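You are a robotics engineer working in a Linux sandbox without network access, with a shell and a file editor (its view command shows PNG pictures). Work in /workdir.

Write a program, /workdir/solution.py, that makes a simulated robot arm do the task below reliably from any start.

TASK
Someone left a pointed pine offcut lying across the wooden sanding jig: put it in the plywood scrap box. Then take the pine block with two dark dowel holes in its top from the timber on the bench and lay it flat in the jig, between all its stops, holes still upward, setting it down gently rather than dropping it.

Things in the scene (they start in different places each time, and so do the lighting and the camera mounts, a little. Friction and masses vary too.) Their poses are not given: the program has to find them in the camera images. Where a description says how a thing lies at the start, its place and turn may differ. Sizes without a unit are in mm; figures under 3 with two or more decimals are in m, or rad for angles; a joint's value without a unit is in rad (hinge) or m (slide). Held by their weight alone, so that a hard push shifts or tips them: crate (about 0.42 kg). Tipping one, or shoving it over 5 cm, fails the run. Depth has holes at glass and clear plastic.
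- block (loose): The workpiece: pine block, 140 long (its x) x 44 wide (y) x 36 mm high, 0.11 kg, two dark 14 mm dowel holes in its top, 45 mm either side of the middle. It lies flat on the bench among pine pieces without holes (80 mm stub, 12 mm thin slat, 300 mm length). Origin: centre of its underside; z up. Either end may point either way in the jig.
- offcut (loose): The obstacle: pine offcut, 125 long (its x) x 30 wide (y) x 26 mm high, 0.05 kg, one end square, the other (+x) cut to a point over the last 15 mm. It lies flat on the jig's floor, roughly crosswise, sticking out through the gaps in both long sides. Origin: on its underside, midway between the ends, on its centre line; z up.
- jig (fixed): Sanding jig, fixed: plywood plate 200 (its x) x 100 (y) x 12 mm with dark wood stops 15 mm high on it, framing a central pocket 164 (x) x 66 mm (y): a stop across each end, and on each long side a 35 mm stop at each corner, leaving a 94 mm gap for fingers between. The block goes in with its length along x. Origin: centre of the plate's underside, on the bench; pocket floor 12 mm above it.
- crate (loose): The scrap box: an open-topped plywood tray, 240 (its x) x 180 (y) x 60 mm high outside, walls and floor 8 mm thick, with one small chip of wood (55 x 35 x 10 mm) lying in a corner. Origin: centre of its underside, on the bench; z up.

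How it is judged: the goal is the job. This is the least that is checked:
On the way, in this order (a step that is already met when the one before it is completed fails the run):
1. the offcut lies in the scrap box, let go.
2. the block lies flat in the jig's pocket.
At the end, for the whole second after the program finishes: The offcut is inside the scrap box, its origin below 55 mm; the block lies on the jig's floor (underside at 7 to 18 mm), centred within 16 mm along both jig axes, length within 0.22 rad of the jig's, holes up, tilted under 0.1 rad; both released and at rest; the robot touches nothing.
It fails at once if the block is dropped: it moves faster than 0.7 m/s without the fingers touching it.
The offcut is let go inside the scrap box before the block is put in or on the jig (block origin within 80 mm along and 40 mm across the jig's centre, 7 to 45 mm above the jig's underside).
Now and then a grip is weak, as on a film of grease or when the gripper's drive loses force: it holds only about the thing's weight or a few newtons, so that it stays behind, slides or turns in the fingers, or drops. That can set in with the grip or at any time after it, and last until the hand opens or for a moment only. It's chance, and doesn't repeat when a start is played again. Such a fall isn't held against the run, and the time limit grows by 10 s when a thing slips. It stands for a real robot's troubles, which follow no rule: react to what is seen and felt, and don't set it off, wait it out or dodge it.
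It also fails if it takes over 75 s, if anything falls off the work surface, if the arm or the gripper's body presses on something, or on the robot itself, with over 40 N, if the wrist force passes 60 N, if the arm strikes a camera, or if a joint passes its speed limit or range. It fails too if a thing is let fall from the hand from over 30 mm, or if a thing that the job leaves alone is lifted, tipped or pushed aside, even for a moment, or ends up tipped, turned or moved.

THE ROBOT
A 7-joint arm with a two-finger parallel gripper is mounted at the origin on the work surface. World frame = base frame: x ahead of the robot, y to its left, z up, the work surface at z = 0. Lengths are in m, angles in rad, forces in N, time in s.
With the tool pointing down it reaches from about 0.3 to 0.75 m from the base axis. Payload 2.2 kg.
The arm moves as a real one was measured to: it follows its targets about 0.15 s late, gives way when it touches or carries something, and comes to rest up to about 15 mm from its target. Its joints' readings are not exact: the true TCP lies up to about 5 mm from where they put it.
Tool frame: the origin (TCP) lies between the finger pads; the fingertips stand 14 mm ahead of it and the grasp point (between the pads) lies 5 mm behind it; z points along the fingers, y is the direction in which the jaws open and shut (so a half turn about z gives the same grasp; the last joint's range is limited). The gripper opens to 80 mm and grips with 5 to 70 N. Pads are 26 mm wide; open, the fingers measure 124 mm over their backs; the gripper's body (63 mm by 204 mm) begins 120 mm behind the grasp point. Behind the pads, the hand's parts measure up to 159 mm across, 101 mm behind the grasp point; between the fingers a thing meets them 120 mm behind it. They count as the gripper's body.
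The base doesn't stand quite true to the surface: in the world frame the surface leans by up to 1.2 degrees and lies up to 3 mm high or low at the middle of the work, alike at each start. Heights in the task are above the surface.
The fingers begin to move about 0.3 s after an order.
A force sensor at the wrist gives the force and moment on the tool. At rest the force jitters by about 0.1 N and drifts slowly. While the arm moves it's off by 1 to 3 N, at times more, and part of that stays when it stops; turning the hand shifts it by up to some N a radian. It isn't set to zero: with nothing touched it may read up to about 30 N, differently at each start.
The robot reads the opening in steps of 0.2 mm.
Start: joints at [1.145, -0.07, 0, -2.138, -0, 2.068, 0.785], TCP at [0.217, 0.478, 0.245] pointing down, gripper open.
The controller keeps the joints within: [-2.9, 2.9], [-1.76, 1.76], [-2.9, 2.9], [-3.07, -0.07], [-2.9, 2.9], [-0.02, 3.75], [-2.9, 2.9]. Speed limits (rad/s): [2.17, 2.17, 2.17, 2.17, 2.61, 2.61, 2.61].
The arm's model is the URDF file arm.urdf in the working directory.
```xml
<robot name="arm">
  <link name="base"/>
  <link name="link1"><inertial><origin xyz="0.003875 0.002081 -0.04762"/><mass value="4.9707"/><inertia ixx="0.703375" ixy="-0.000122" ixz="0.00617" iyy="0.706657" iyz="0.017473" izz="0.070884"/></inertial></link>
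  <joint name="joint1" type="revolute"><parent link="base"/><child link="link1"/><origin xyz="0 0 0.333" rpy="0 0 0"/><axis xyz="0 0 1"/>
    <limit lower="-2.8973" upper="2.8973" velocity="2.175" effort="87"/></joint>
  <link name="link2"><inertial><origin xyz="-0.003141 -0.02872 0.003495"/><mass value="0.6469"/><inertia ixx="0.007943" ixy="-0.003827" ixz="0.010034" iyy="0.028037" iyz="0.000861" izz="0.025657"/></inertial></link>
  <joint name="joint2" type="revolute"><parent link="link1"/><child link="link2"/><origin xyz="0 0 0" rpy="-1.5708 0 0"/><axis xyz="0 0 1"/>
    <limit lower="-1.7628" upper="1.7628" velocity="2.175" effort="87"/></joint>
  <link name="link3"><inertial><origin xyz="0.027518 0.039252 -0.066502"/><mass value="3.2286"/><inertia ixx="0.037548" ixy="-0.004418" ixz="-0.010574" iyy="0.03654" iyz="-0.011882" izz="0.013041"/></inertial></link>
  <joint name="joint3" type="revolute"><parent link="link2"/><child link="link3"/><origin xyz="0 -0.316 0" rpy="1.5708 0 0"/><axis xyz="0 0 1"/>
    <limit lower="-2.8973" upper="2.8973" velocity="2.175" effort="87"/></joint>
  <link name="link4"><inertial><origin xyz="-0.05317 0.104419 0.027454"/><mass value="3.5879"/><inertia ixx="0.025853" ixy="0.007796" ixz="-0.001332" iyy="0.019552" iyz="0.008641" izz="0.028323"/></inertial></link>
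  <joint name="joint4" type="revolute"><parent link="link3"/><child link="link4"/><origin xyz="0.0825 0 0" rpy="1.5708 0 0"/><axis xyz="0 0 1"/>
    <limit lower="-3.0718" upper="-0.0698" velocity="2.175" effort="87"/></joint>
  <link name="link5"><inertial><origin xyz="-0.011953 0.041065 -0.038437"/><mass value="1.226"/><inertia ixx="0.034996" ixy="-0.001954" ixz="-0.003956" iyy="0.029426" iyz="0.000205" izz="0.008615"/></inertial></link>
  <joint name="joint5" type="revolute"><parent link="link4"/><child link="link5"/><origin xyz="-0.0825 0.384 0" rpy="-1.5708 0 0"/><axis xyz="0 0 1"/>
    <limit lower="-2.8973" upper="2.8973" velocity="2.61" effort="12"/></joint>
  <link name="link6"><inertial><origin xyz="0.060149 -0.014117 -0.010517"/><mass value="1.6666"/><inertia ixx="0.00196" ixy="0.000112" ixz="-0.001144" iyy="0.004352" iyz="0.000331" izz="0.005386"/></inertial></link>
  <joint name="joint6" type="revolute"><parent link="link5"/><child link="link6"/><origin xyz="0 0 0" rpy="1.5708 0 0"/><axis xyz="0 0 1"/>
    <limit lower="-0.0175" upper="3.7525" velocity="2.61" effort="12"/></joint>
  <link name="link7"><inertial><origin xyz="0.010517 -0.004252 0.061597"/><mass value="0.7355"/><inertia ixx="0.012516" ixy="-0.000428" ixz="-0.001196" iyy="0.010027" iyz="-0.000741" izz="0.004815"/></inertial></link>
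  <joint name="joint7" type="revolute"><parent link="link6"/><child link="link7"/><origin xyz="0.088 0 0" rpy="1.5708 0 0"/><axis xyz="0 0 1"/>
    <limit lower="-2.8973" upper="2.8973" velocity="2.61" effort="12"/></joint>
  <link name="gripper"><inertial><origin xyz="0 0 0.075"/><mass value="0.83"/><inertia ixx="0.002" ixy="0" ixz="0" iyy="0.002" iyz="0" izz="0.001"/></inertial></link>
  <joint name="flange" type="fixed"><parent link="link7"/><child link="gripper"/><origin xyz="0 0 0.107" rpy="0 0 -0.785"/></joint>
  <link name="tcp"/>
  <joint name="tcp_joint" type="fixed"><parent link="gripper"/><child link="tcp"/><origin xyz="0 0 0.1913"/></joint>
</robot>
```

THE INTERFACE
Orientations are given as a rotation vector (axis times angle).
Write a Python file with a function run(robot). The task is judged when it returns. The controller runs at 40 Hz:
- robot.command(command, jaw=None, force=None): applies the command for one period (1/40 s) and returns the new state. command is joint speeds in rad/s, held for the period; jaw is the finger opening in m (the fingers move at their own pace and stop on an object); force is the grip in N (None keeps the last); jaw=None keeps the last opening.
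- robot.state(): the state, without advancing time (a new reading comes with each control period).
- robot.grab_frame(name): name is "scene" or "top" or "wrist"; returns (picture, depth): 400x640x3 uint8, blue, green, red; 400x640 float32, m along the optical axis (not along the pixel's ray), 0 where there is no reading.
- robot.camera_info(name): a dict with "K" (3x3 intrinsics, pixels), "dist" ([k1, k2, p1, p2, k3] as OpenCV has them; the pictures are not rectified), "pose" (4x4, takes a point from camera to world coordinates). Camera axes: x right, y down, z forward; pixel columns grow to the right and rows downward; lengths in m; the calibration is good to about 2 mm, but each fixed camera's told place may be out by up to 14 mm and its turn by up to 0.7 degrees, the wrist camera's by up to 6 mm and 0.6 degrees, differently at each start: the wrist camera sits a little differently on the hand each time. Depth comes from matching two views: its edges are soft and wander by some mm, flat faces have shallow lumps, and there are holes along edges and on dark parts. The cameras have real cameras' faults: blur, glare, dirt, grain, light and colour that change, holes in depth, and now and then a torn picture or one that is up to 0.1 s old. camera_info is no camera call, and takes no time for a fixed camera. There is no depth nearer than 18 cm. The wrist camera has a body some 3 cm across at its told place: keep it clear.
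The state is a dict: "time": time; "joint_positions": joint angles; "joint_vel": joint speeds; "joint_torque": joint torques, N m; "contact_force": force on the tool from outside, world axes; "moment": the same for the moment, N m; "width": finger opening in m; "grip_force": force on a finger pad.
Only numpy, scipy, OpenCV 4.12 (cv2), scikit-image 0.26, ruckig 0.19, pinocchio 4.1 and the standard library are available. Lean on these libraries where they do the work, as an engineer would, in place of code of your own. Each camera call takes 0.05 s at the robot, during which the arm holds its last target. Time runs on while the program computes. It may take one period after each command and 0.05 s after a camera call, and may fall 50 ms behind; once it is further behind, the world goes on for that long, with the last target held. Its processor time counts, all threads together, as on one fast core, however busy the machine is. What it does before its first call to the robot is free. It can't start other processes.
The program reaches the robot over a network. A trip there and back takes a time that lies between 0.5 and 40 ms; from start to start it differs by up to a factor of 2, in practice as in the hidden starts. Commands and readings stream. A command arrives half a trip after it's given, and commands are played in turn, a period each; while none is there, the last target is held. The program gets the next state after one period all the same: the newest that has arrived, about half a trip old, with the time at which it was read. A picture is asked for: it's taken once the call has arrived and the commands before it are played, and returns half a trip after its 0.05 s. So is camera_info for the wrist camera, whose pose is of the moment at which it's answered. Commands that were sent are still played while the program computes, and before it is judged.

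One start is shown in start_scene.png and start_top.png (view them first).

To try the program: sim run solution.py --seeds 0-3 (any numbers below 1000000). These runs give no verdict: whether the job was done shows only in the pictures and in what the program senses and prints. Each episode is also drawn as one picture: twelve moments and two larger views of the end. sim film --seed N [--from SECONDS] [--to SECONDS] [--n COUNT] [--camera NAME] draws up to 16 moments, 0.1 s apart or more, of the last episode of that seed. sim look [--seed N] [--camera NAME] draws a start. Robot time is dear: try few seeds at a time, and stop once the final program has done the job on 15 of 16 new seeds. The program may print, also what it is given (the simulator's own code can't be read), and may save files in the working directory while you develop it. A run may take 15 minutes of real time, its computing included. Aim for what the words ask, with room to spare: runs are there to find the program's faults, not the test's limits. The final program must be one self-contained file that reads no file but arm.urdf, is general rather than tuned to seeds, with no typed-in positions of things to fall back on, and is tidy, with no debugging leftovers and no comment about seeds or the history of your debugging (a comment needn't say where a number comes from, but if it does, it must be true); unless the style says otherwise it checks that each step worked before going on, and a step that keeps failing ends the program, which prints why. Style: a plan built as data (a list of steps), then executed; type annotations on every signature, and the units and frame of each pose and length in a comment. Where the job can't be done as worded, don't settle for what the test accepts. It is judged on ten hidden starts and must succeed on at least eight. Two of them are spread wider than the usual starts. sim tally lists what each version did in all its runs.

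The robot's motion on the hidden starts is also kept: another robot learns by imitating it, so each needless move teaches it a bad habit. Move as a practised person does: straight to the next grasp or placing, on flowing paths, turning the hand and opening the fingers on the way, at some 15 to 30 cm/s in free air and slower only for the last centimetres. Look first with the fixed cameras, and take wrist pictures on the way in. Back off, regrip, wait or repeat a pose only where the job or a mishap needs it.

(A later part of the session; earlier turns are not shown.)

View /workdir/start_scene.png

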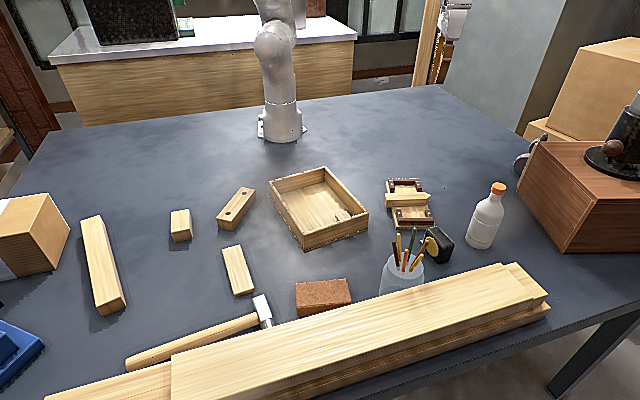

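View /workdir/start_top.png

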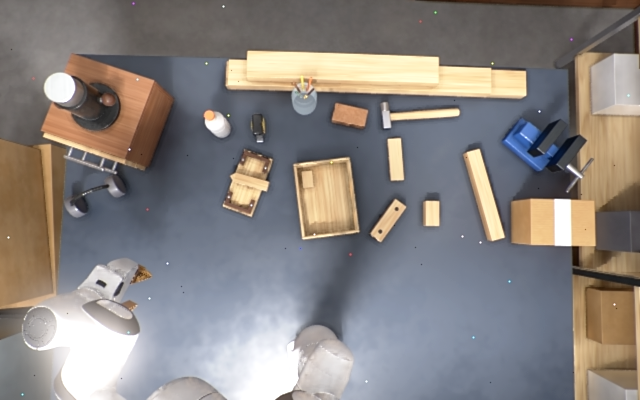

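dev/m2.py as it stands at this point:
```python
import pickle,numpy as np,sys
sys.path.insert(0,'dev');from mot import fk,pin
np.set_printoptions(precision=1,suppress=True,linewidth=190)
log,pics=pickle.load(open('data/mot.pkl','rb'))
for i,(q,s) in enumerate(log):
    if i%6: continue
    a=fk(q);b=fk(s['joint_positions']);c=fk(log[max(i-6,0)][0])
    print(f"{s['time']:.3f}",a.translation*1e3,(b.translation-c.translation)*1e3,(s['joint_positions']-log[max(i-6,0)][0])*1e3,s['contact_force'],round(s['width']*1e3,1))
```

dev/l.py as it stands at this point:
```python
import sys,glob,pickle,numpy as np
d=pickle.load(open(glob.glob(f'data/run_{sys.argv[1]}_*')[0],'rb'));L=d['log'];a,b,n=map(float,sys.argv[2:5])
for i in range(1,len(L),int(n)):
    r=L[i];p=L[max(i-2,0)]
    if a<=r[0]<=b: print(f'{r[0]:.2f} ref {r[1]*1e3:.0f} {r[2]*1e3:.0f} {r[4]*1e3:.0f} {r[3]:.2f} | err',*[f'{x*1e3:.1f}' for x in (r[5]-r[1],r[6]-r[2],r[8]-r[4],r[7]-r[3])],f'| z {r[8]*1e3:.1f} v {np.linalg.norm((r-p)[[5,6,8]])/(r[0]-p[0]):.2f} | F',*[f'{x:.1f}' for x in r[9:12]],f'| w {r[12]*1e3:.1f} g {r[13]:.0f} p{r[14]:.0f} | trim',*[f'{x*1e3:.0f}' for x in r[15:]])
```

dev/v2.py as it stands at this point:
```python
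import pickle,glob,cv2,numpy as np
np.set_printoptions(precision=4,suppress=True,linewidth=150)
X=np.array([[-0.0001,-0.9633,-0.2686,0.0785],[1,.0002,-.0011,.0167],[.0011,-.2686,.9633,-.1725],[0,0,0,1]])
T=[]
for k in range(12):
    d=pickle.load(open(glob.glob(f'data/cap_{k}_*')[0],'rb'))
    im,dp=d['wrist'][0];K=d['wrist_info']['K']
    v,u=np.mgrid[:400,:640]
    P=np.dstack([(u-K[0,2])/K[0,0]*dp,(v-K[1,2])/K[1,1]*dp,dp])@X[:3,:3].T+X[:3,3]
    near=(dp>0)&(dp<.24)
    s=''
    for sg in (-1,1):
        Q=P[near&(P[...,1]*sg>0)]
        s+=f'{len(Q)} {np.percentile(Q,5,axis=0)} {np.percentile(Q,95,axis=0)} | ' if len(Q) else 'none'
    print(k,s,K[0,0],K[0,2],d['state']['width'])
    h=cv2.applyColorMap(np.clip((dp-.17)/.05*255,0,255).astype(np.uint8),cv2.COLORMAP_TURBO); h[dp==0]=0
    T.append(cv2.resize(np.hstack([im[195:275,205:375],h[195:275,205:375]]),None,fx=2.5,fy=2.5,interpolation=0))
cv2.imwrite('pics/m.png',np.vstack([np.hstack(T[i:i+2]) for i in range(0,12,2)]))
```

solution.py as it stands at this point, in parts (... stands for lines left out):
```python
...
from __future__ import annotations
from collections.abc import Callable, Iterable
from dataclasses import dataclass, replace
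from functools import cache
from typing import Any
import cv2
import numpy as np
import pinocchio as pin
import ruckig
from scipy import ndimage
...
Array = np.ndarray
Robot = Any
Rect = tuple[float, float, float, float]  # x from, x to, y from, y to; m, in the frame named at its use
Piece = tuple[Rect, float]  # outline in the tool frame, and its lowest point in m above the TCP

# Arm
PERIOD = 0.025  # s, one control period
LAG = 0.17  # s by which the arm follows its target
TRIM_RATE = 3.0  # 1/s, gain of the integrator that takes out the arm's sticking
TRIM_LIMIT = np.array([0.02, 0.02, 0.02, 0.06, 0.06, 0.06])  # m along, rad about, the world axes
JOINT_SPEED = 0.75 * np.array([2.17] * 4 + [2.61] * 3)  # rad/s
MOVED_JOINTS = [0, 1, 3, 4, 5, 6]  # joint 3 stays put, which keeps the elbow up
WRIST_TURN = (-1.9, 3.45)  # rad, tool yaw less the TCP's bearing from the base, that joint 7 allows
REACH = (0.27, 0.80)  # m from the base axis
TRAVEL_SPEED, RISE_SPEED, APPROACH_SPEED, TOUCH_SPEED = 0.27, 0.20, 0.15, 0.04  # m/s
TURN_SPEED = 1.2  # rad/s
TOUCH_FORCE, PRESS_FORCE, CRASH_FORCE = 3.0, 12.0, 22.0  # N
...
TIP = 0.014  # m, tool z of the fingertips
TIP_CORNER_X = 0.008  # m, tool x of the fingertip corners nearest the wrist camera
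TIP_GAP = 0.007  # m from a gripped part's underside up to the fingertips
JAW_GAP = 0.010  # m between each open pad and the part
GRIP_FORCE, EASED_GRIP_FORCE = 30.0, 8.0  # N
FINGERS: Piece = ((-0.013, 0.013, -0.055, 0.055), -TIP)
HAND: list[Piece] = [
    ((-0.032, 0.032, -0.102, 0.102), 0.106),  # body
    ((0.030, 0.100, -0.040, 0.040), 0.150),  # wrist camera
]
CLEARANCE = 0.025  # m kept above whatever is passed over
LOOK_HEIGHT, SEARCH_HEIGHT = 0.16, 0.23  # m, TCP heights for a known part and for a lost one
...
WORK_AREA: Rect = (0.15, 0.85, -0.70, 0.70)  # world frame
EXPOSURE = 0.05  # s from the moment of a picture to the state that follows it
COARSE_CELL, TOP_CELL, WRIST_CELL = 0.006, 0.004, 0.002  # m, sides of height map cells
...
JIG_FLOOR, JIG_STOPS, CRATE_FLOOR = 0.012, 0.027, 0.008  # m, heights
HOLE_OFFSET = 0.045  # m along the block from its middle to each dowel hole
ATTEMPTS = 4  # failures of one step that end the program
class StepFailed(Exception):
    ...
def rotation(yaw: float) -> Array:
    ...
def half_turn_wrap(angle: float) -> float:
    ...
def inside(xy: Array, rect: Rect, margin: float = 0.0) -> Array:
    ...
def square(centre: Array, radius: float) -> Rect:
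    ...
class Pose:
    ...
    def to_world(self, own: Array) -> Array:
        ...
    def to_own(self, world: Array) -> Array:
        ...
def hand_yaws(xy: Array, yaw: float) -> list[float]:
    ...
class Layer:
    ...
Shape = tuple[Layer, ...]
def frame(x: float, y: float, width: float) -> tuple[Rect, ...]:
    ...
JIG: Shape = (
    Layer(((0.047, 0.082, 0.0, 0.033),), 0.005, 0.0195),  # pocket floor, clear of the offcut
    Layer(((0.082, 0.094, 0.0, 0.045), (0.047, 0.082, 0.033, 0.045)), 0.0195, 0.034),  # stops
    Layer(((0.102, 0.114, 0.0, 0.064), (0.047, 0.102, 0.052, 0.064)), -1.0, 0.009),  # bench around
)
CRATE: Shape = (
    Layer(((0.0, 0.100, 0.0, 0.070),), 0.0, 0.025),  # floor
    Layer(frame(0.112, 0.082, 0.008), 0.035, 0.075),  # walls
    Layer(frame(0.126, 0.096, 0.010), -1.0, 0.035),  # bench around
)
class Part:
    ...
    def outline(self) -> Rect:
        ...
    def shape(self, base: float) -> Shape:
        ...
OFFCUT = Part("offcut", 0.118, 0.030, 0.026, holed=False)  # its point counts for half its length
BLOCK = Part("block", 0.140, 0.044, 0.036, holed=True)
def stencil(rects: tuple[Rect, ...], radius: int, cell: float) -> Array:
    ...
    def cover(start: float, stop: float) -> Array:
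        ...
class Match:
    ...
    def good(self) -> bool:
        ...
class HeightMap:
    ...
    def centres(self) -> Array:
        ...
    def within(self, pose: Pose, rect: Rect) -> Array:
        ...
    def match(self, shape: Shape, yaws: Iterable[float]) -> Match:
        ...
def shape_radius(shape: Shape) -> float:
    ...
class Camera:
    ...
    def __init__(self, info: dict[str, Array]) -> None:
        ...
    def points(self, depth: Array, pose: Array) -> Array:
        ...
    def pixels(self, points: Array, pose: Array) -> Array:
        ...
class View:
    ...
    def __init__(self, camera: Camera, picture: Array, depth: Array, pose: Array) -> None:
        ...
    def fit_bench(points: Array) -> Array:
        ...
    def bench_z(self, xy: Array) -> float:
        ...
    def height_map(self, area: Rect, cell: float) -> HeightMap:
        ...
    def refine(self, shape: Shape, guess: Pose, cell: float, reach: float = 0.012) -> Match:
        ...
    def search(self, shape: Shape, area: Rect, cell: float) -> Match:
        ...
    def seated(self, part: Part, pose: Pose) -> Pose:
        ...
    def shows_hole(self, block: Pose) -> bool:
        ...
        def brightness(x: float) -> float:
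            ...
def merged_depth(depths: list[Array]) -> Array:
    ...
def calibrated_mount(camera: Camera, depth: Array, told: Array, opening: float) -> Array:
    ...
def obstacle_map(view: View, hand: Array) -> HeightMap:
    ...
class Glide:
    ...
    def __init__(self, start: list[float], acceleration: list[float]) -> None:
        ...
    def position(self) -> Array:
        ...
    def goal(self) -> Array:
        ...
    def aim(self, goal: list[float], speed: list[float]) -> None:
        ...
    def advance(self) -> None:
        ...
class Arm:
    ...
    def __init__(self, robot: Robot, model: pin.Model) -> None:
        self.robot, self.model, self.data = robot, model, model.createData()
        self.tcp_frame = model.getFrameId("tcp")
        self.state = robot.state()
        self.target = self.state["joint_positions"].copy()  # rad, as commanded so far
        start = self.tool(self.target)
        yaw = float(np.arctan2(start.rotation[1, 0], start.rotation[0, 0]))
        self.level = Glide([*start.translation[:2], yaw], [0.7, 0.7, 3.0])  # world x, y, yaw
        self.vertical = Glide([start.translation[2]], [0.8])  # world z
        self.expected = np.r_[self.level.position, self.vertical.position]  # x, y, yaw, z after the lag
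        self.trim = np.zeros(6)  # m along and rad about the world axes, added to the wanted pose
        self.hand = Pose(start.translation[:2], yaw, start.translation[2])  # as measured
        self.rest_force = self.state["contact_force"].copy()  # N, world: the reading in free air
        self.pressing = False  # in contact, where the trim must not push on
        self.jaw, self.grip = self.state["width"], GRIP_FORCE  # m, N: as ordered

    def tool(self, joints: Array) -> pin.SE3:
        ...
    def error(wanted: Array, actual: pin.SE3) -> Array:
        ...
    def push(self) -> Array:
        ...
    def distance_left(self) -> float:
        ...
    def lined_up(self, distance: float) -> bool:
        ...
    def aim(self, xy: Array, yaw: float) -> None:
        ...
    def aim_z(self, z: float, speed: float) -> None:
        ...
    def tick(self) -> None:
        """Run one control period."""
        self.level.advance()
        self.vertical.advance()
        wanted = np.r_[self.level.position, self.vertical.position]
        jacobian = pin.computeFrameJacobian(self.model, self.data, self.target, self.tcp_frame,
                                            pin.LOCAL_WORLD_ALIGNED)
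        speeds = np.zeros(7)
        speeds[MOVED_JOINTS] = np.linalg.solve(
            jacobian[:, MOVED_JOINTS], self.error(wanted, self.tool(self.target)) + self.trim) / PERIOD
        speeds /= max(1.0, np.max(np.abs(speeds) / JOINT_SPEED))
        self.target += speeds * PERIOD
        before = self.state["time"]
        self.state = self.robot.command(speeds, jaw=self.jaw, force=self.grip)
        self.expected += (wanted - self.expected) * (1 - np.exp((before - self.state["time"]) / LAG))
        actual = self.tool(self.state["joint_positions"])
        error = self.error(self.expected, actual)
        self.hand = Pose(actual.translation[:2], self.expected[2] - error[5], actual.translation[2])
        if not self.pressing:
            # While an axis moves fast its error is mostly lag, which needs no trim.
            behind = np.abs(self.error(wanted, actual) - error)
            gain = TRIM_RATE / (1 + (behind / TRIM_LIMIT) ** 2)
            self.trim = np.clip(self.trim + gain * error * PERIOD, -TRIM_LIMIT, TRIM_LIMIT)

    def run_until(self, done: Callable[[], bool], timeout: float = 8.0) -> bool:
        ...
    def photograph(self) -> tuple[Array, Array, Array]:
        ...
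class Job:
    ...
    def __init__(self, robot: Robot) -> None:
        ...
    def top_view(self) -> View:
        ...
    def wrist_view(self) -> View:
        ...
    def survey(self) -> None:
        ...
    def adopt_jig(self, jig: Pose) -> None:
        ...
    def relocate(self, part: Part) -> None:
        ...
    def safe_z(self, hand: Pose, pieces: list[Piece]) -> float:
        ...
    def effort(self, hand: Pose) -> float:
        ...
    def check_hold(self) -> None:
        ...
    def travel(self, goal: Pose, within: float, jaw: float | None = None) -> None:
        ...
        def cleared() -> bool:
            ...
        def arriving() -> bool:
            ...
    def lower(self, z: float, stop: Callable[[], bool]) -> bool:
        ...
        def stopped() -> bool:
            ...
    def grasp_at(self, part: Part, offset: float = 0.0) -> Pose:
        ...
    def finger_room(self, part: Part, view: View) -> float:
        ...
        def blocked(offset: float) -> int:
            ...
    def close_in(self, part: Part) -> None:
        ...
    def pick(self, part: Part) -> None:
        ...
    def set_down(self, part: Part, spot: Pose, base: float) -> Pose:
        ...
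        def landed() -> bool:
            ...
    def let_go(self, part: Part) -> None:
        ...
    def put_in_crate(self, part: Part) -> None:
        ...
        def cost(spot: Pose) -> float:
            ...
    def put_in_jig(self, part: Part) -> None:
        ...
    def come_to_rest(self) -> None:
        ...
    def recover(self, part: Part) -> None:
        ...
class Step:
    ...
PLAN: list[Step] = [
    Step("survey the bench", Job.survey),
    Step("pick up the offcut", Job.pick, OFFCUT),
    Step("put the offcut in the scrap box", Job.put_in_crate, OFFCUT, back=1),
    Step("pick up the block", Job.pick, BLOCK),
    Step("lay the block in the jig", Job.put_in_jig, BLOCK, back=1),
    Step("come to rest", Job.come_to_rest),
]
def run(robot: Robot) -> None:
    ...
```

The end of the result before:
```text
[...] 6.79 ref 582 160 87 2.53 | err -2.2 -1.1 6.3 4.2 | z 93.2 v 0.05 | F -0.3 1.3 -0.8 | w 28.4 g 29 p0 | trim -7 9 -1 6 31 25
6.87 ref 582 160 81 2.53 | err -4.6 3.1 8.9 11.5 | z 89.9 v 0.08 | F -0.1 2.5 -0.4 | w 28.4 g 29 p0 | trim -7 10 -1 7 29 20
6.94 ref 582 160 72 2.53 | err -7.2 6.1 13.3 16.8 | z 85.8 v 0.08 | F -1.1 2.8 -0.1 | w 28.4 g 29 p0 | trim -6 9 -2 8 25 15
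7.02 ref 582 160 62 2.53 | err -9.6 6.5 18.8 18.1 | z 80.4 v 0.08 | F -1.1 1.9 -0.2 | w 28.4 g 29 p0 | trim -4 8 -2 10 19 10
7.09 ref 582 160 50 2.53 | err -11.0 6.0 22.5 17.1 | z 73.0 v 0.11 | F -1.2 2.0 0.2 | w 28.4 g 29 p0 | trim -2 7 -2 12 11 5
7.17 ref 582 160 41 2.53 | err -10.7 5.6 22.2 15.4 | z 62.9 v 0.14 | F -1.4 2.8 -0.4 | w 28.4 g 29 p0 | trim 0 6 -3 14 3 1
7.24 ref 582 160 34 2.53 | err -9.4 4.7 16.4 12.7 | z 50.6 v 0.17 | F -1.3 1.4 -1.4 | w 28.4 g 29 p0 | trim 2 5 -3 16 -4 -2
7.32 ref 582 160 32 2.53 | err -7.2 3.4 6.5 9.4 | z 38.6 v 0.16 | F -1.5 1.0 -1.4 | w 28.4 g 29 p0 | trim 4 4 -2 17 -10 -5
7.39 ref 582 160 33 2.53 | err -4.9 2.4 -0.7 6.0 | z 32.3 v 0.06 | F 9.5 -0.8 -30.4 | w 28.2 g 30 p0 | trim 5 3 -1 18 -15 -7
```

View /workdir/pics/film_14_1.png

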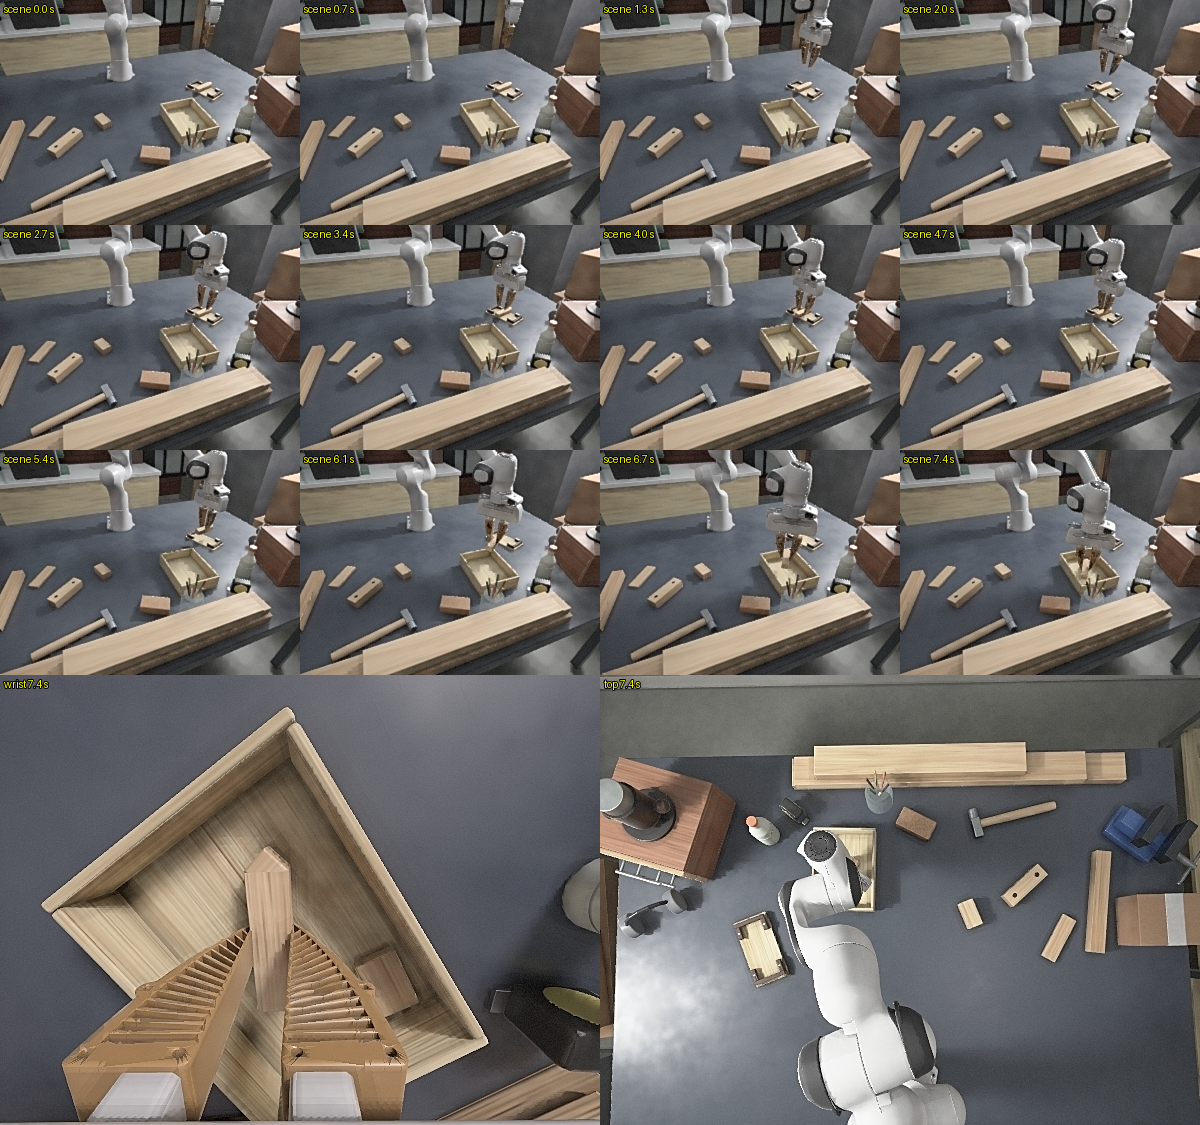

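```bash
cd /workdir; cat > dev/id.py <<'E'
import pickle,numpy as np,sys,pinocchio as pin
from scipy.signal import savgol_filter
np.set_printoptions(precision=3,suppress=True,linewidth=190)
m=pin.buildModelFromUrdf('arm.urdf');D=m.createData();F=m.getFrameId('tcp')
log,pics=pickle.load(open('data/mot.pkl','rb'))
t=np.array([s['time'] for q,s in log]);Q=np.array([q for q,s in log]);M=np.array([s['joint_positions'] for q,s in log]);V=np.array([s['joint_vel'] for q,s in log]);T=np.array([s['joint_torque'] for q,s in log])
A=savgol_filter(V,5,2,deriv=1,delta=.025,axis=0)
G=np.array([pin.computeGeneralizedGravity(m,D,q).copy() for q in M])
print((T-G)[::20])
keep=(t<3)|(t>3.6)
for back in (0.1913,0.1,0):
 for d in (0,.0125,.025,.04,.06):
  X=[];Y=[]
  for i in np.flatnonzero(keep):
    e=np.array([np.interp(t[i]-d,t,Q[:,j]) for j in range(7)])-M[i]
    J=pin.computeFrameJacobian(m,D,M[i],F,pin.LOCAL).copy();J[:3]+=np.cross(J[3:].T,[0,0,-back]).T
    P=J[:3].T@J[:3];R=J[3:].T@J[3:]
    X.append(np.c_[np.diag(e),-np.diag(V[i]),P@e,R@e,-P@V[i],-R@V[i],np.eye(7)]);Y.append(T[i]-G[i])
  X=np.vstack(X);Y=np.concatenate(Y);c=np.linalg.lstsq(X,Y,rcond=1e-6)[0];print(back,d,round((X@c-Y).std(),3),round(Y.std(),3),c[:18].round(1))
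E
python3 dev/id.py
cat > dev/hm.py <<'E'
import sys,glob,pickle,numpy as np,cv2
sys.path.insert(0,'/workdir');import solution as S
d=pickle.load(open(glob.glob(f'data/run_{sys.argv[1]}_*')[0],'rb'));T=[]
for t,K,di,p,dp,pose in d['views']:
    if not float(sys.argv[2])<t<float(sys.argv[3]): continue
    v=S.View(S.Camera(dict(K=K,dist=di)),p,dp,pose);L=d['log'];c=L[np.argmin(abs(L[:,0]-t)),5:7]
    H=v.height_map(S.square(c,.13),.002).heights[:130,:130]
    h=cv2.applyColorMap(np.clip((np.nan_to_num(H)+.005)/.07*255,0,255).astype(np.uint8),cv2.COLORMAP_TURBO);h[np.isnan(H)]=0
    T.append(np.vstack([cv2.resize(p,(390,244)),cv2.resize(h[::-1,::-1],None,fx=3,fy=3,interpolation=0)]));cv2.putText(T[-1],f'{t:.1f}',(5,20),0,.7,(0,255,255))
while len(T)>4 and len(T)%4: T.append(T[0]*0)
cv2.imwrite('pics/m.png',np.vstack([np.hstack(T[i:i+4]) for i in range(0,len(T),4)]))
E
python3 dev/hm.py 0 1 9
```

View /workdir/pics/m.png

```text
[[-0.316 -0.396 -0.337  0.347 -0.014  0.095  0.072]
 [-3.287 -3.709 -2.818 -0.25  -0.239  0.36   0.461]
 [-1.658 -1.898 -1.367  0.028 -0.394  1.046  0.453]
 [ 0.502  0.578  1.647  1.481 -0.068  1.074  0.364]
 [-1.33  -0.     0.302  1.511  0.079  1.004  0.362]
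 [-1.157 -0.     0.504  1.522  0.074  1.     0.373]
 [-1.158  1.406  0.502  0.094  0.073  1.073  0.372]
 [-1.197 -0.389  0.507  0.401  0.132  1.099  0.362]
 [-1.198 -1.071  0.511  0.864  0.139  1.11   0.372]
 [-1.2   -1.066  0.516  0.864  0.134  1.109  0.375]
 [-2.49  -2.119 -0.784  0.794 -0.262  0.963 -0.476]
 [-2.627 -2.843 -2.256  0.283 -0.363 -0.666 -0.46 ]
 [-1.212  1.497 -0.984  1.581 -0.381 -0.647 -0.395]
 [-0.349  0.165  0.88   1.268 -0.179 -0.738 -0.329]
 [-0.902  0.278  0.85   1.265 -0.105 -0.758 -0.342]
 [-1.421  0.517  0.399  1.477 -0.134 -0.733 -0.369]
 [-1.427  0.521  0.391  1.479 -0.141 -0.738 -0.37 ]
 [-1.456  3.221  0.383 -1.397 -0.135  0.913 -0.374]
 [-1.448 -1.685  0.409  1.125 -0.115  1.033 -0.365]
 [-1.456 -0.931  0.408  0.731 -0.113  0.942 -0.36 ]
 [-1.457 -0.924  0.407  0.727 -0.112  0.949 -0.362]
 [-0.899 -0.668 -0.035  1.391 -0.042  0.945 -0.097]
 [-0.805 -0.671  0.109  1.403 -0.038  0.954 -0.114]]
0.1913 0 0.184 1.048 [    31.6     39.      51.2     20.9 -11902.2     25.8     10.3      7.3      5.5      4.2      5.6      6.5      3.5      1.7    367.6      6.8     32.6      1.3]
0.1913 0.0125 0.157 1.048 [    35.5     38.4     50.4     23.  -10689.8     25.6     10.5      7.4      5.6      4.8      5.9      4.6      3.4      1.7    423.       8.4     34.5      1.5]
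0.1913 0.025 0.125 1.048 [   39.4    36.8    49.6    24.9 -8953.8    25.2    10.5     7.4     5.7     5.4     6.2     1.8     3.1     1.6   495.1    10.5    36.7     1.8]
0.1913 0.04 0.087 1.048 [   42.4    34.5    48.8    26.5 -6382.1    24.6    10.2     7.1     5.9     5.8     6.3    -2.      2.8     1.4   587.9    13.     37.6     2. ]
0.1913 0.06 0.046 1.048 [   42.8    30.8    48.9    27.3 -2056.5    23.4     9.3     6.2     6.2     5.5     6.2    -8.4     2.2     1.2   731.     16.6    36.1     2.2]
0.1 0 0.189 1.048 [   40.     50.9    57.3    19.6 -6602.1    27.6    11.8     8.5     6.6    -0.7     5.2    67.9     3.8     2.    331.8     2.9    28.9     0.5]
0.1 0.0125 0.169 1.048 [   44.2    52.4    57.4    21.6 -6237.8    27.8    12.2     8.5     6.8    -0.4     5.5    66.4     3.7     1.9   377.2     3.7    30.2     0.6]
0.1 0.025 0.151 1.048 [   47.8    53.8    57.8    23.4 -5722.     27.8    12.5     8.4     7.     -0.3     5.7    64.      3.4     1.8   433.3     4.5    31.5     0.7]
0.1 0.04 0.14 1.048 [   49.4    55.5    58.7    24.9 -5047.2    27.8    12.7     7.9     7.2    -0.4     5.8    60.5     3.1     1.7   501.      5.4    31.2     0.8]
0.1 0.06 0.152 1.048 [   45.9    58.1    61.4    25.6 -4180.6    27.6    12.5     6.6     7.6    -1.3     5.6    54.8     2.6     1.5   593.3     6.4    28.      0.8]
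0 0 0.233 1.048 [   55.4    60.5    67.4    21.2 -2265.8    27.     13.7    10.6     7.5    -8.5     5.1   126.3     3.8     2.3   256.1    -2.1    20.5    -0.5]
0 0.0125 0.227 1.048 [   59.6    63.4    68.7    23.5 -3076.3    27.3    14.4    10.5     7.7    -8.4     5.4   125.3     3.6     2.2   284.3    -2.3    20.7    -0.5]
0 0.025 0.228 1.048 [   62.     66.6    70.4    25.5 -4100.3    27.4    14.9    10.1     8.     -8.5     5.6   123.4     3.4     2.1   316.5    -2.5    20.6    -0.5]
0 0.04 0.237 1.048 [   60.3    70.3    72.7    27.2 -5529.3    27.5    15.3     9.      8.1    -8.8     5.7   120.5     3.1     2.    351.5    -2.9    19.2    -0.5]
0 0.06 0.262 1.048 [   50.1    75.5    76.6    28.1 -7840.9    27.6    15.6     7.      8.2    -9.6     5.4   115.9     2.7     1.7   390.2    -3.6    15.2    -0.6]
```

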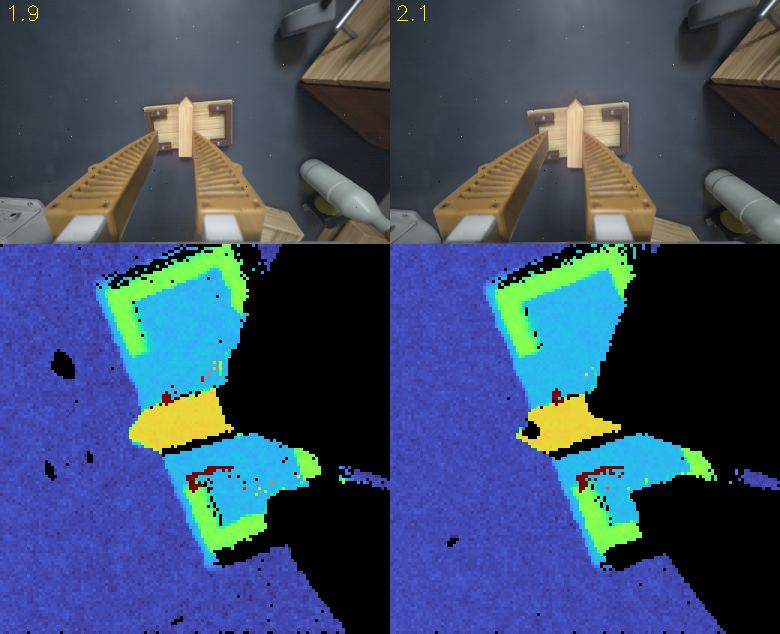

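```bash
cd /workdir; cat > dev/id2.py <<'E'
exec(open('dev/id.py').read().split("print((T-G)")[0])
from scipy.optimize import least_squares
keep=(t<3)|(t>3.6)
for d in (.06,.0675,.075,.085):
  X=[];Y=[]
  for i in np.flatnonzero(keep):
    e=np.array([np.interp(t[i]-d,t,Q[:,j]) for j in range(7)])-M[i]
    J=pin.computeFrameJacobian(m,D,M[i],F,pin.LOCAL).copy();J[:3]+=np.cross(J[3:].T,[0,0,-.1913]).T
    P=J[:3].T@J[:3];R=J[3:].T@J[3:]
    X.append(np.c_[np.diag(e),-np.diag(V[i]),P@e,R@e,-P@V[i],-R@V[i],np.eye(7)]);Y.append(T[i]-G[i])
  X=np.vstack(X);Y=np.concatenate(Y);c=np.linalg.lstsq(X,Y,rcond=1e-4)[0];print(d,round((X@c-Y).std(),3),c.round(2))
R=np.array([T[i]-pin.rnea(m,D,M[i],V[i],A[i]) for i in range(len(t))])
for j in range(7):
    k=keep&(abs(V[:,j])>.02)
    if k.sum()<10: continue
    X=np.c_[np.sign(V[k,j]),V[k,j],A[k,j],np.ones(k.sum())];c=np.linalg.lstsq(X,R[k,j],rcond=None)[0];print(j,c,(X@c-R[k,j]).std())
E
python3 dev/id2.py
```

```text
0.06 0.046 [ 42.82  30.81  48.94  27.35  -0.    23.38   9.28   6.24   6.23   5.54   6.2   -8.52   2.21   1.2  731.04  16.56  36.1    2.2   -0.24  -0.13  -0.23   0.46   0.01   0.13   0.08]
0.0675 0.049 [ 41.53  29.57  49.5   27.18  -0.01  22.93   8.84   5.79   6.44   5.17   6.07 -10.91   1.98   1.1  785.24  17.8   34.13   2.23  -0.25  -0.09  -0.23   0.42   0.02   0.12   0.08]
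0.075 0.067 [ 39.14  28.39  50.57  26.68  -0.01  22.47   8.32   5.29   6.71   4.55   5.89 -13.47   1.76   1.   841.29  19.01  31.49   2.23  -0.28  -0.05  -0.25   0.39   0.02   0.1    0.09]
0.085 0.093 [ 35.73  27.9   51.85  25.88  -0.01  22.02   7.77   4.66   7.04   3.83   5.57 -15.39   1.47   0.88 893.32  20.11  25.64   2.15  -0.34  -0.01  -0.27   0.36   0.03   0.09   0.09]
0 [ 0.632  0.499  0.176 -0.632] 0.09399841745216736
1 [ 1.512  0.867  0.255 -1.044] 0.21277526815913225
2 [ 0.907  0.115 -0.224 -0.38 ] 0.10715031364726786
3 [0.764 0.208 0.157 0.78 ] 0.083315272061624
5 [ 0.906 -0.41   0.009  0.181] 0.05178806995922733
6 [0.386 0.03  0.042 0.017] 0.01602273486685892
```

```bash
cd /workdir; python3 - <<'E'
s=open('solution.py').read()
def rep(a,b):
    global s
    assert s.count(a)==1,a
    s=s.replace(a,b)
a=s.index("LAG = 0.17");b=s.index("TRIM_LIMIT =")
s=s[:a]+'''LAG = 0.13  # s by which the arm follows the wanted pose
TRIM_RATE = 2.0  # 1/s, gain of the integrator that takes out what error remains
# The arm acts like springs and dampers at its joints and its flange, as fitted to its torque readings.
JOINT_SPRING = np.diag([42.0, 30.0, 50.0, 27.0, 35.0, 23.0, 9.0])  # N m/rad
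JOINT_DAMPER = np.diag([6.5, 7.0, 5.4, 6.3, 3.0, 2.1, 1.2])  # N m s/rad
FLANGE_SPRING = np.diag([750.0] * 3 + [17.0] * 3)  # N/m, N m/rad
FLANGE_DAMPER = np.diag([35.0] * 3 + [2.2] * 3)  # N s/m, N m s/rad
JOINT_FRICTION = np.array([0.65, 1.4, 0.9, 0.75, 0.9, 0.8, 0.38])  # N m
SOFTEN = 0.06  # s, time constant that smooths the lead given to the target
'''+s[b:]
rep('''        self.target = self.state["joint_positions"].copy()  # rad, as commanded so far
''','''        self.joints = self.state["joint_positions"].copy()  # rad, on the wanted path
        self.speeds = np.zeros(7)  # rad/s, on the wanted path
        self.lead = np.zeros(7)  # rad by which the target should be ahead of the path
        self.target = self.joints.copy()  # rad, as commanded so far
''')
a=s.index("    def tick(");b=s.index("        before = self.state[\"time\"]")
s=s[:a]+'''    def needed_lead(self, accelerations: Array) -> Array:
        """How far (rad) the target must be ahead for the arm's springs to pull it along the path."""
        flange = pin.computeFrameJacobian(self.model, self.data, self.joints, self.flange_frame, pin.LOCAL)
        torque = (pin.crba(self.model, self.data, self.joints) @ accelerations
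                  + (JOINT_DAMPER + flange.T @ FLANGE_DAMPER @ flange) @ self.speeds
                  + JOINT_FRICTION * np.tanh(self.speeds / 0.02))
        return np.linalg.solve(JOINT_SPRING + flange.T @ FLANGE_SPRING @ flange, torque)

    def tick(self) -> None:
        """Run one control period."""
        self.level.advance()
        self.vertical.advance()
        wanted = np.r_[self.level.position, self.vertical.position]
        jacobian = pin.computeFrameJacobian(self.model, self.data, self.joints, self.tcp_frame,
                                            pin.LOCAL_WORLD_ALIGNED)[:, MOVED_JOINTS]
        speeds, trim = np.zeros((2, 7))
        speeds[MOVED_JOINTS] = np.linalg.solve(jacobian, self.error(wanted, self.tool(self.joints))) / PERIOD
        trim[MOVED_JOINTS] = np.linalg.solve(jacobian, self.trim)
        accelerations, self.speeds = (speeds - self.speeds) / PERIOD, speeds
        self.joints += speeds * PERIOD
        self.lead += (self.needed_lead(accelerations) - SOFTEN * speeds - self.lead) * PERIOD / SOFTEN
        speeds = (self.joints + self.lead + trim - self.target) / PERIOD
        speeds /= max(1.0, np.max(np.abs(speeds) / JOINT_SPEED))
        self.target += speeds * PERIOD
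'''+s[b:]
rep('''self.tcp_frame = model.getFrameId("tcp")''','''self.tcp_frame, self.flange_frame = model.getFrameId("tcp"), model.getFrameId("gripper")''')
open('solution.py','w').write(s)
E
cat > dev/fake.py <<'E'
import sys,pickle,numpy as np,pinocchio as pin
sys.path.insert(0,'/workdir');import solution as S
np.set_printoptions(precision=1,suppress=True,linewidth=190)
m=pin.buildModelFromUrdf('arm.urdf');D=m.createData();F=m.getFrameId('gripper')
class Fake:
    def __init__(s,fr=1.,net=0.):
        s.q=np.array([1.145,-.07,0,-2.138,0,2.068,.785]);s.v=np.zeros(7);s.t=0;s.H=[(-1,s.q.copy()),(0,s.q.copy())];s.fr=fr;s.net=net;s.cmd=[]
    def state(s): return dict(time=s.t,joint_positions=s.q.copy(),joint_vel=s.v.copy(),contact_force=np.zeros(3),width=.08,grip_force=0)
    def command(s,c,jaw=None,force=None):
        s.cmd.append(c);s.H.append((s.t+.025,s.H[-1][1]+c*.025));H=s.H[-8:];ht=[h[0] for h in H];hq=np.array([h[1] for h in H])
        J=pin.computeFrameJacobian(m,D,s.q,F,pin.LOCAL);M=pin.crba(m,D,s.q)+.15*np.eye(7)
        K=np.diag([42,30,50,27,35,23,9.])+J.T@np.diag([750]*3+[17]*3)@J;B=np.diag([6.5,7.1,5.4,6.3,3,2,1.2])+J.T@np.diag([35]*3+[2.2]*3)@J
        f=s.fr*np.array([.65,1.5,.9,.76,.9,.85,.38]);dt=.005
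        for k in range(5):
            s.t+=dt;qd=np.array([np.interp(s.t-.063-s.net,ht,hq[:,j]) for j in range(7)])
            A=M+dt*B;b=M@s.v+dt*(K@(qd-s.q)-np.array([-.4,-.9,-.15,.33,0,.05,-.06]));v=s.v.copy()
            for it in range(8):
                for j in range(7):
                    r=b[j]-A[j]@v+A[j,j]*v[j];v[j]=np.sign(r)*max(abs(r)-dt*f[j],0)/A[j,j]
            s.v=v;s.q=s.q+v*dt
        return s.state()
def test(fr,net,verbose=False):
    r=Fake(fr,net);a=S.Arm(r,m);out=[]
    for xy,yaw in (((.35,.42),1.8),((.58,.16),2.5),((.5,-.3),.5),((.45,.2),0.1)):
        xy=np.array(xy);x0=a.level.position[:2];a.aim_z(.12,.2);w=[];a.run_until(lambda:w.append(np.linalg.norm(a.hand.xy-x0)) or a.hand.z>.08);e0=max(w)
        a.aim(xy,yaw);zs=[];a.run_until(lambda:zs.append(abs(a.hand.z-.12)) or a.lined_up(.02));ez=max(zs[-15:])
        a.aim_z(.07,.15);t0=r.t;a.run_until(lambda:a.lined_up(.004));t1=r.t;L=[]
        def f():
            rem=a.vertical.position[0]-.03;a.aim_z(.02,min(.15,.035+2.5*max(rem-.015,0)));L.append((a.hand.z,a.distance_left,a.vertical.position[0],np.abs(a.error(a.expected,a.tool(r.q))[3:5]).max()));return a.hand.z<.03
        a.run_until(f);L=np.array(L);t2=r.t;a.aim_z(.03,.04);a.run_until(lambda:False,.6)
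        if verbose: print(-np.diff(L[::2,0])*2e4,'\n',L[::2,1]*1e3)
        out.append([e0*1e3,ez*1e3,(t1-t0)*10,L[:,1].max()*1e3,L[-1,1]*1e3,a.distance_left*1e3,(L[-3,0]-L[-1,0])*2e4,(t2-t1)*10,L[-1,3]*1e3])
    c=np.array(r.cmd);return np.r_[np.max(out,0),np.abs(c).max()*10,np.abs(np.diff(c,axis=0)).max()*10]
if __name__=='__main__':
    print('lift drift, z err, settle ds, max lat, lat at end, lat rest, v end, t desc, tilt, cmd, dcmd')
    on=S.Arm.needed_lead
    for name,nl,lag,rate in (('none',lambda s,a:S.SOFTEN*s.speeds,.18,1.),('ff',on,.13,0),('ff',on,.13,1),('ff',on,.13,2),('ff',on,.15,2),('ff',on,.13,3)):
        S.Arm.needed_lead=nl;S.LAG=lag;S.TRIM_RATE=rate
        for fr,net in ((1,0),(.75,.03),(1.3,.03)): print(name,lag,rate,fr,net,test(fr,net))
    S.TRIM_RATE=2;test(1,0,True)
E
OMP_NUM_THREADS=1 python3 dev/fake.py
```

```text
lift drift, z err, settle ds, max lat, lat at end, lat rest, v end, t desc, tilt, cmd, dcmd
none 0.18 1.0 1 0 [13.1 81.6  2.7 11.9  2.5  4.6 38.9 15.5 11.6 16.7  1.1]
none 0.18 1.0 0.75 0.03 [10.8 81.5  3.2  9.   1.9  5.8 39.4 15.2  8.8 16.8  1.1]
none 0.18 1.0 1.3 0.03 [16.8 83.9  7.5 12.8  1.8  3.9 44.8 15.3 16.2 16.8  1.1]
ff 0.13 0 1 0 [ 3.3 73.5  1.8  3.7  1.8  2.4 35.4 14.7  2.7 17.4  5.2]
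ff 0.13 0 0.75 0.03 [ 1.8 73.5  1.5  3.7  2.2  1.5 35.4 14.5  2.3 17.4  5.2]
ff 0.13 0 1.3 0.03 [ 5.  75.8  1.8  3.5  1.9  2.3 35.4 15.   7.7 17.4  5.4]
ff 0.13 1 1 0 [ 2.3 72.9  1.5  3.8  1.   1.7 35.9 15.5  1.1 17.6  5.4]
ff 0.13 1 0.75 0.03 [ 1.1 77.7  1.3  4.3  1.1  1.1 35.4 15.2  1.9 17.7  5.4]
ff 0.13 1 1.3 0.03 [ 5.8 74.8  1.5  5.3  2.2  3.1 36.2 15.   4.9 17.7  5.4]
ff 0.13 2 1 0 [ 1.9 77.5  1.5  3.9  0.9  1.6 37.6 15.7  1.1 17.7  5.4]
ff 0.13 2 0.75 0.03 [ 1.4 77.   1.3  6.2  1.   1.4 36.5 15.7  0.6 17.9  5.4]
ff 0.13 2 1.3 0.03 [ 4.5 79.1  3.8  6.2  0.4  2.8 36.9 15.7  1.8 18.   5.4]
ff 0.15 2 1 0 [ 1.6 72.7  2.   4.3  1.3  1.4 38.3 15.7  0.9 17.6  5.4]
ff 0.15 2 0.75 0.03 [ 1.5 77.2  1.3  3.6  1.4  1.5 37.9 15.7  0.6 17.8  5.4]
ff 0.15 2 1.3 0.03 [ 4.4 79.4  1.5  3.5  0.8  3.1 37.9 15.7  1.7 17.9  5.4]
ff 0.13 3 1 0 [ 2.5 77.   1.5  3.8  1.   1.6 41.  15.7  1.  17.9  5.4]
ff 0.13 3 0.75 0.03 [ 1.5 81.5  1.3  6.4  0.8  0.9 41.  16.2  3.6 18.2  5.4]
ff 0.13 3 1.3 0.03 [ 3.9 83.7  4.5  5.2  1.4  3.6 41.3 16.   1.9 18.3  5.4]
[ 28.6   6.1  -2.2   0.9  13.2  41.3  77.  110.1 135.1 149.8 154.7 147.5 127.3 100.   75.9  61.1  57.3  58.1  54.9  44.5  31.1  23.1  24.   29.7  33.2  34.9  36.   36.9  37.5  37.7  37.6] 
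 [3.9 1.1 1.1 1.3 1.3 1.1 0.5 0.8 1.3 1.6 1.6 1.4 1.1 0.8 0.7 0.9 1.  0.9 0.8 0.8 0.8 0.9 0.9 0.8 0.7 0.7 0.7 0.7 0.7 0.7 0.8 0.8]
[  8.9  27.2  48.6  78.7 109.4 133.  146.6 150.2 142.3 122.3  97.1  76.4  65.4  64.2  63.6  56.5  42.3  28.3  21.5  23.9  29.3  32.1  33.8  35.2  36.3  37.   37.3  37.3] 
 [2.7 0.3 0.5 0.8 1.2 1.4 1.4 1.2 1.  0.8 0.7 0.7 0.8 0.9 0.8 0.8 0.8 0.8 0.8 0.8 0.8 0.9 1.  1.  0.9 0.9 0.9 0.9 0.8]
[  9.4  29.2  61.8  97.8 127.4 146.5 154.5 151.4 136.  110.8  86.   69.1  63.3  63.1  59.6  48.6  33.5  23.1  21.4  26.7  31.1  33.2  34.7  35.9  36.8  37.3  37.4  37.1] 
 [3.4 1.5 1.1 1.6 2.  2.1 1.9 1.6 1.2 0.9 0.9 1.  1.2 1.1 1.  1.  1.  1.  1.  0.9 0.9 0.9 0.9 0.9 0.9 0.9 0.9 0.9 0.9]
[  5.5  26.4  59.4  94.8 124.2 144.  153.3 151.7 137.5 113.3  88.9  71.7  65.2  64.3  60.   48.4  33.   22.3  20.6  25.8  30.   32.1  33.7  35.2  36.4  37.2  37.6  37.6] 
 [3.2 1.6 0.4 0.7 1.6 2.  1.9 1.6 1.2 0.7 0.2 0.4 0.7 0.7 0.5 0.4 0.4 0.5 0.5 0.4 0.2 0.2 0.3 0.3 0.2 0.2 0.2 0.2 0.2]
```

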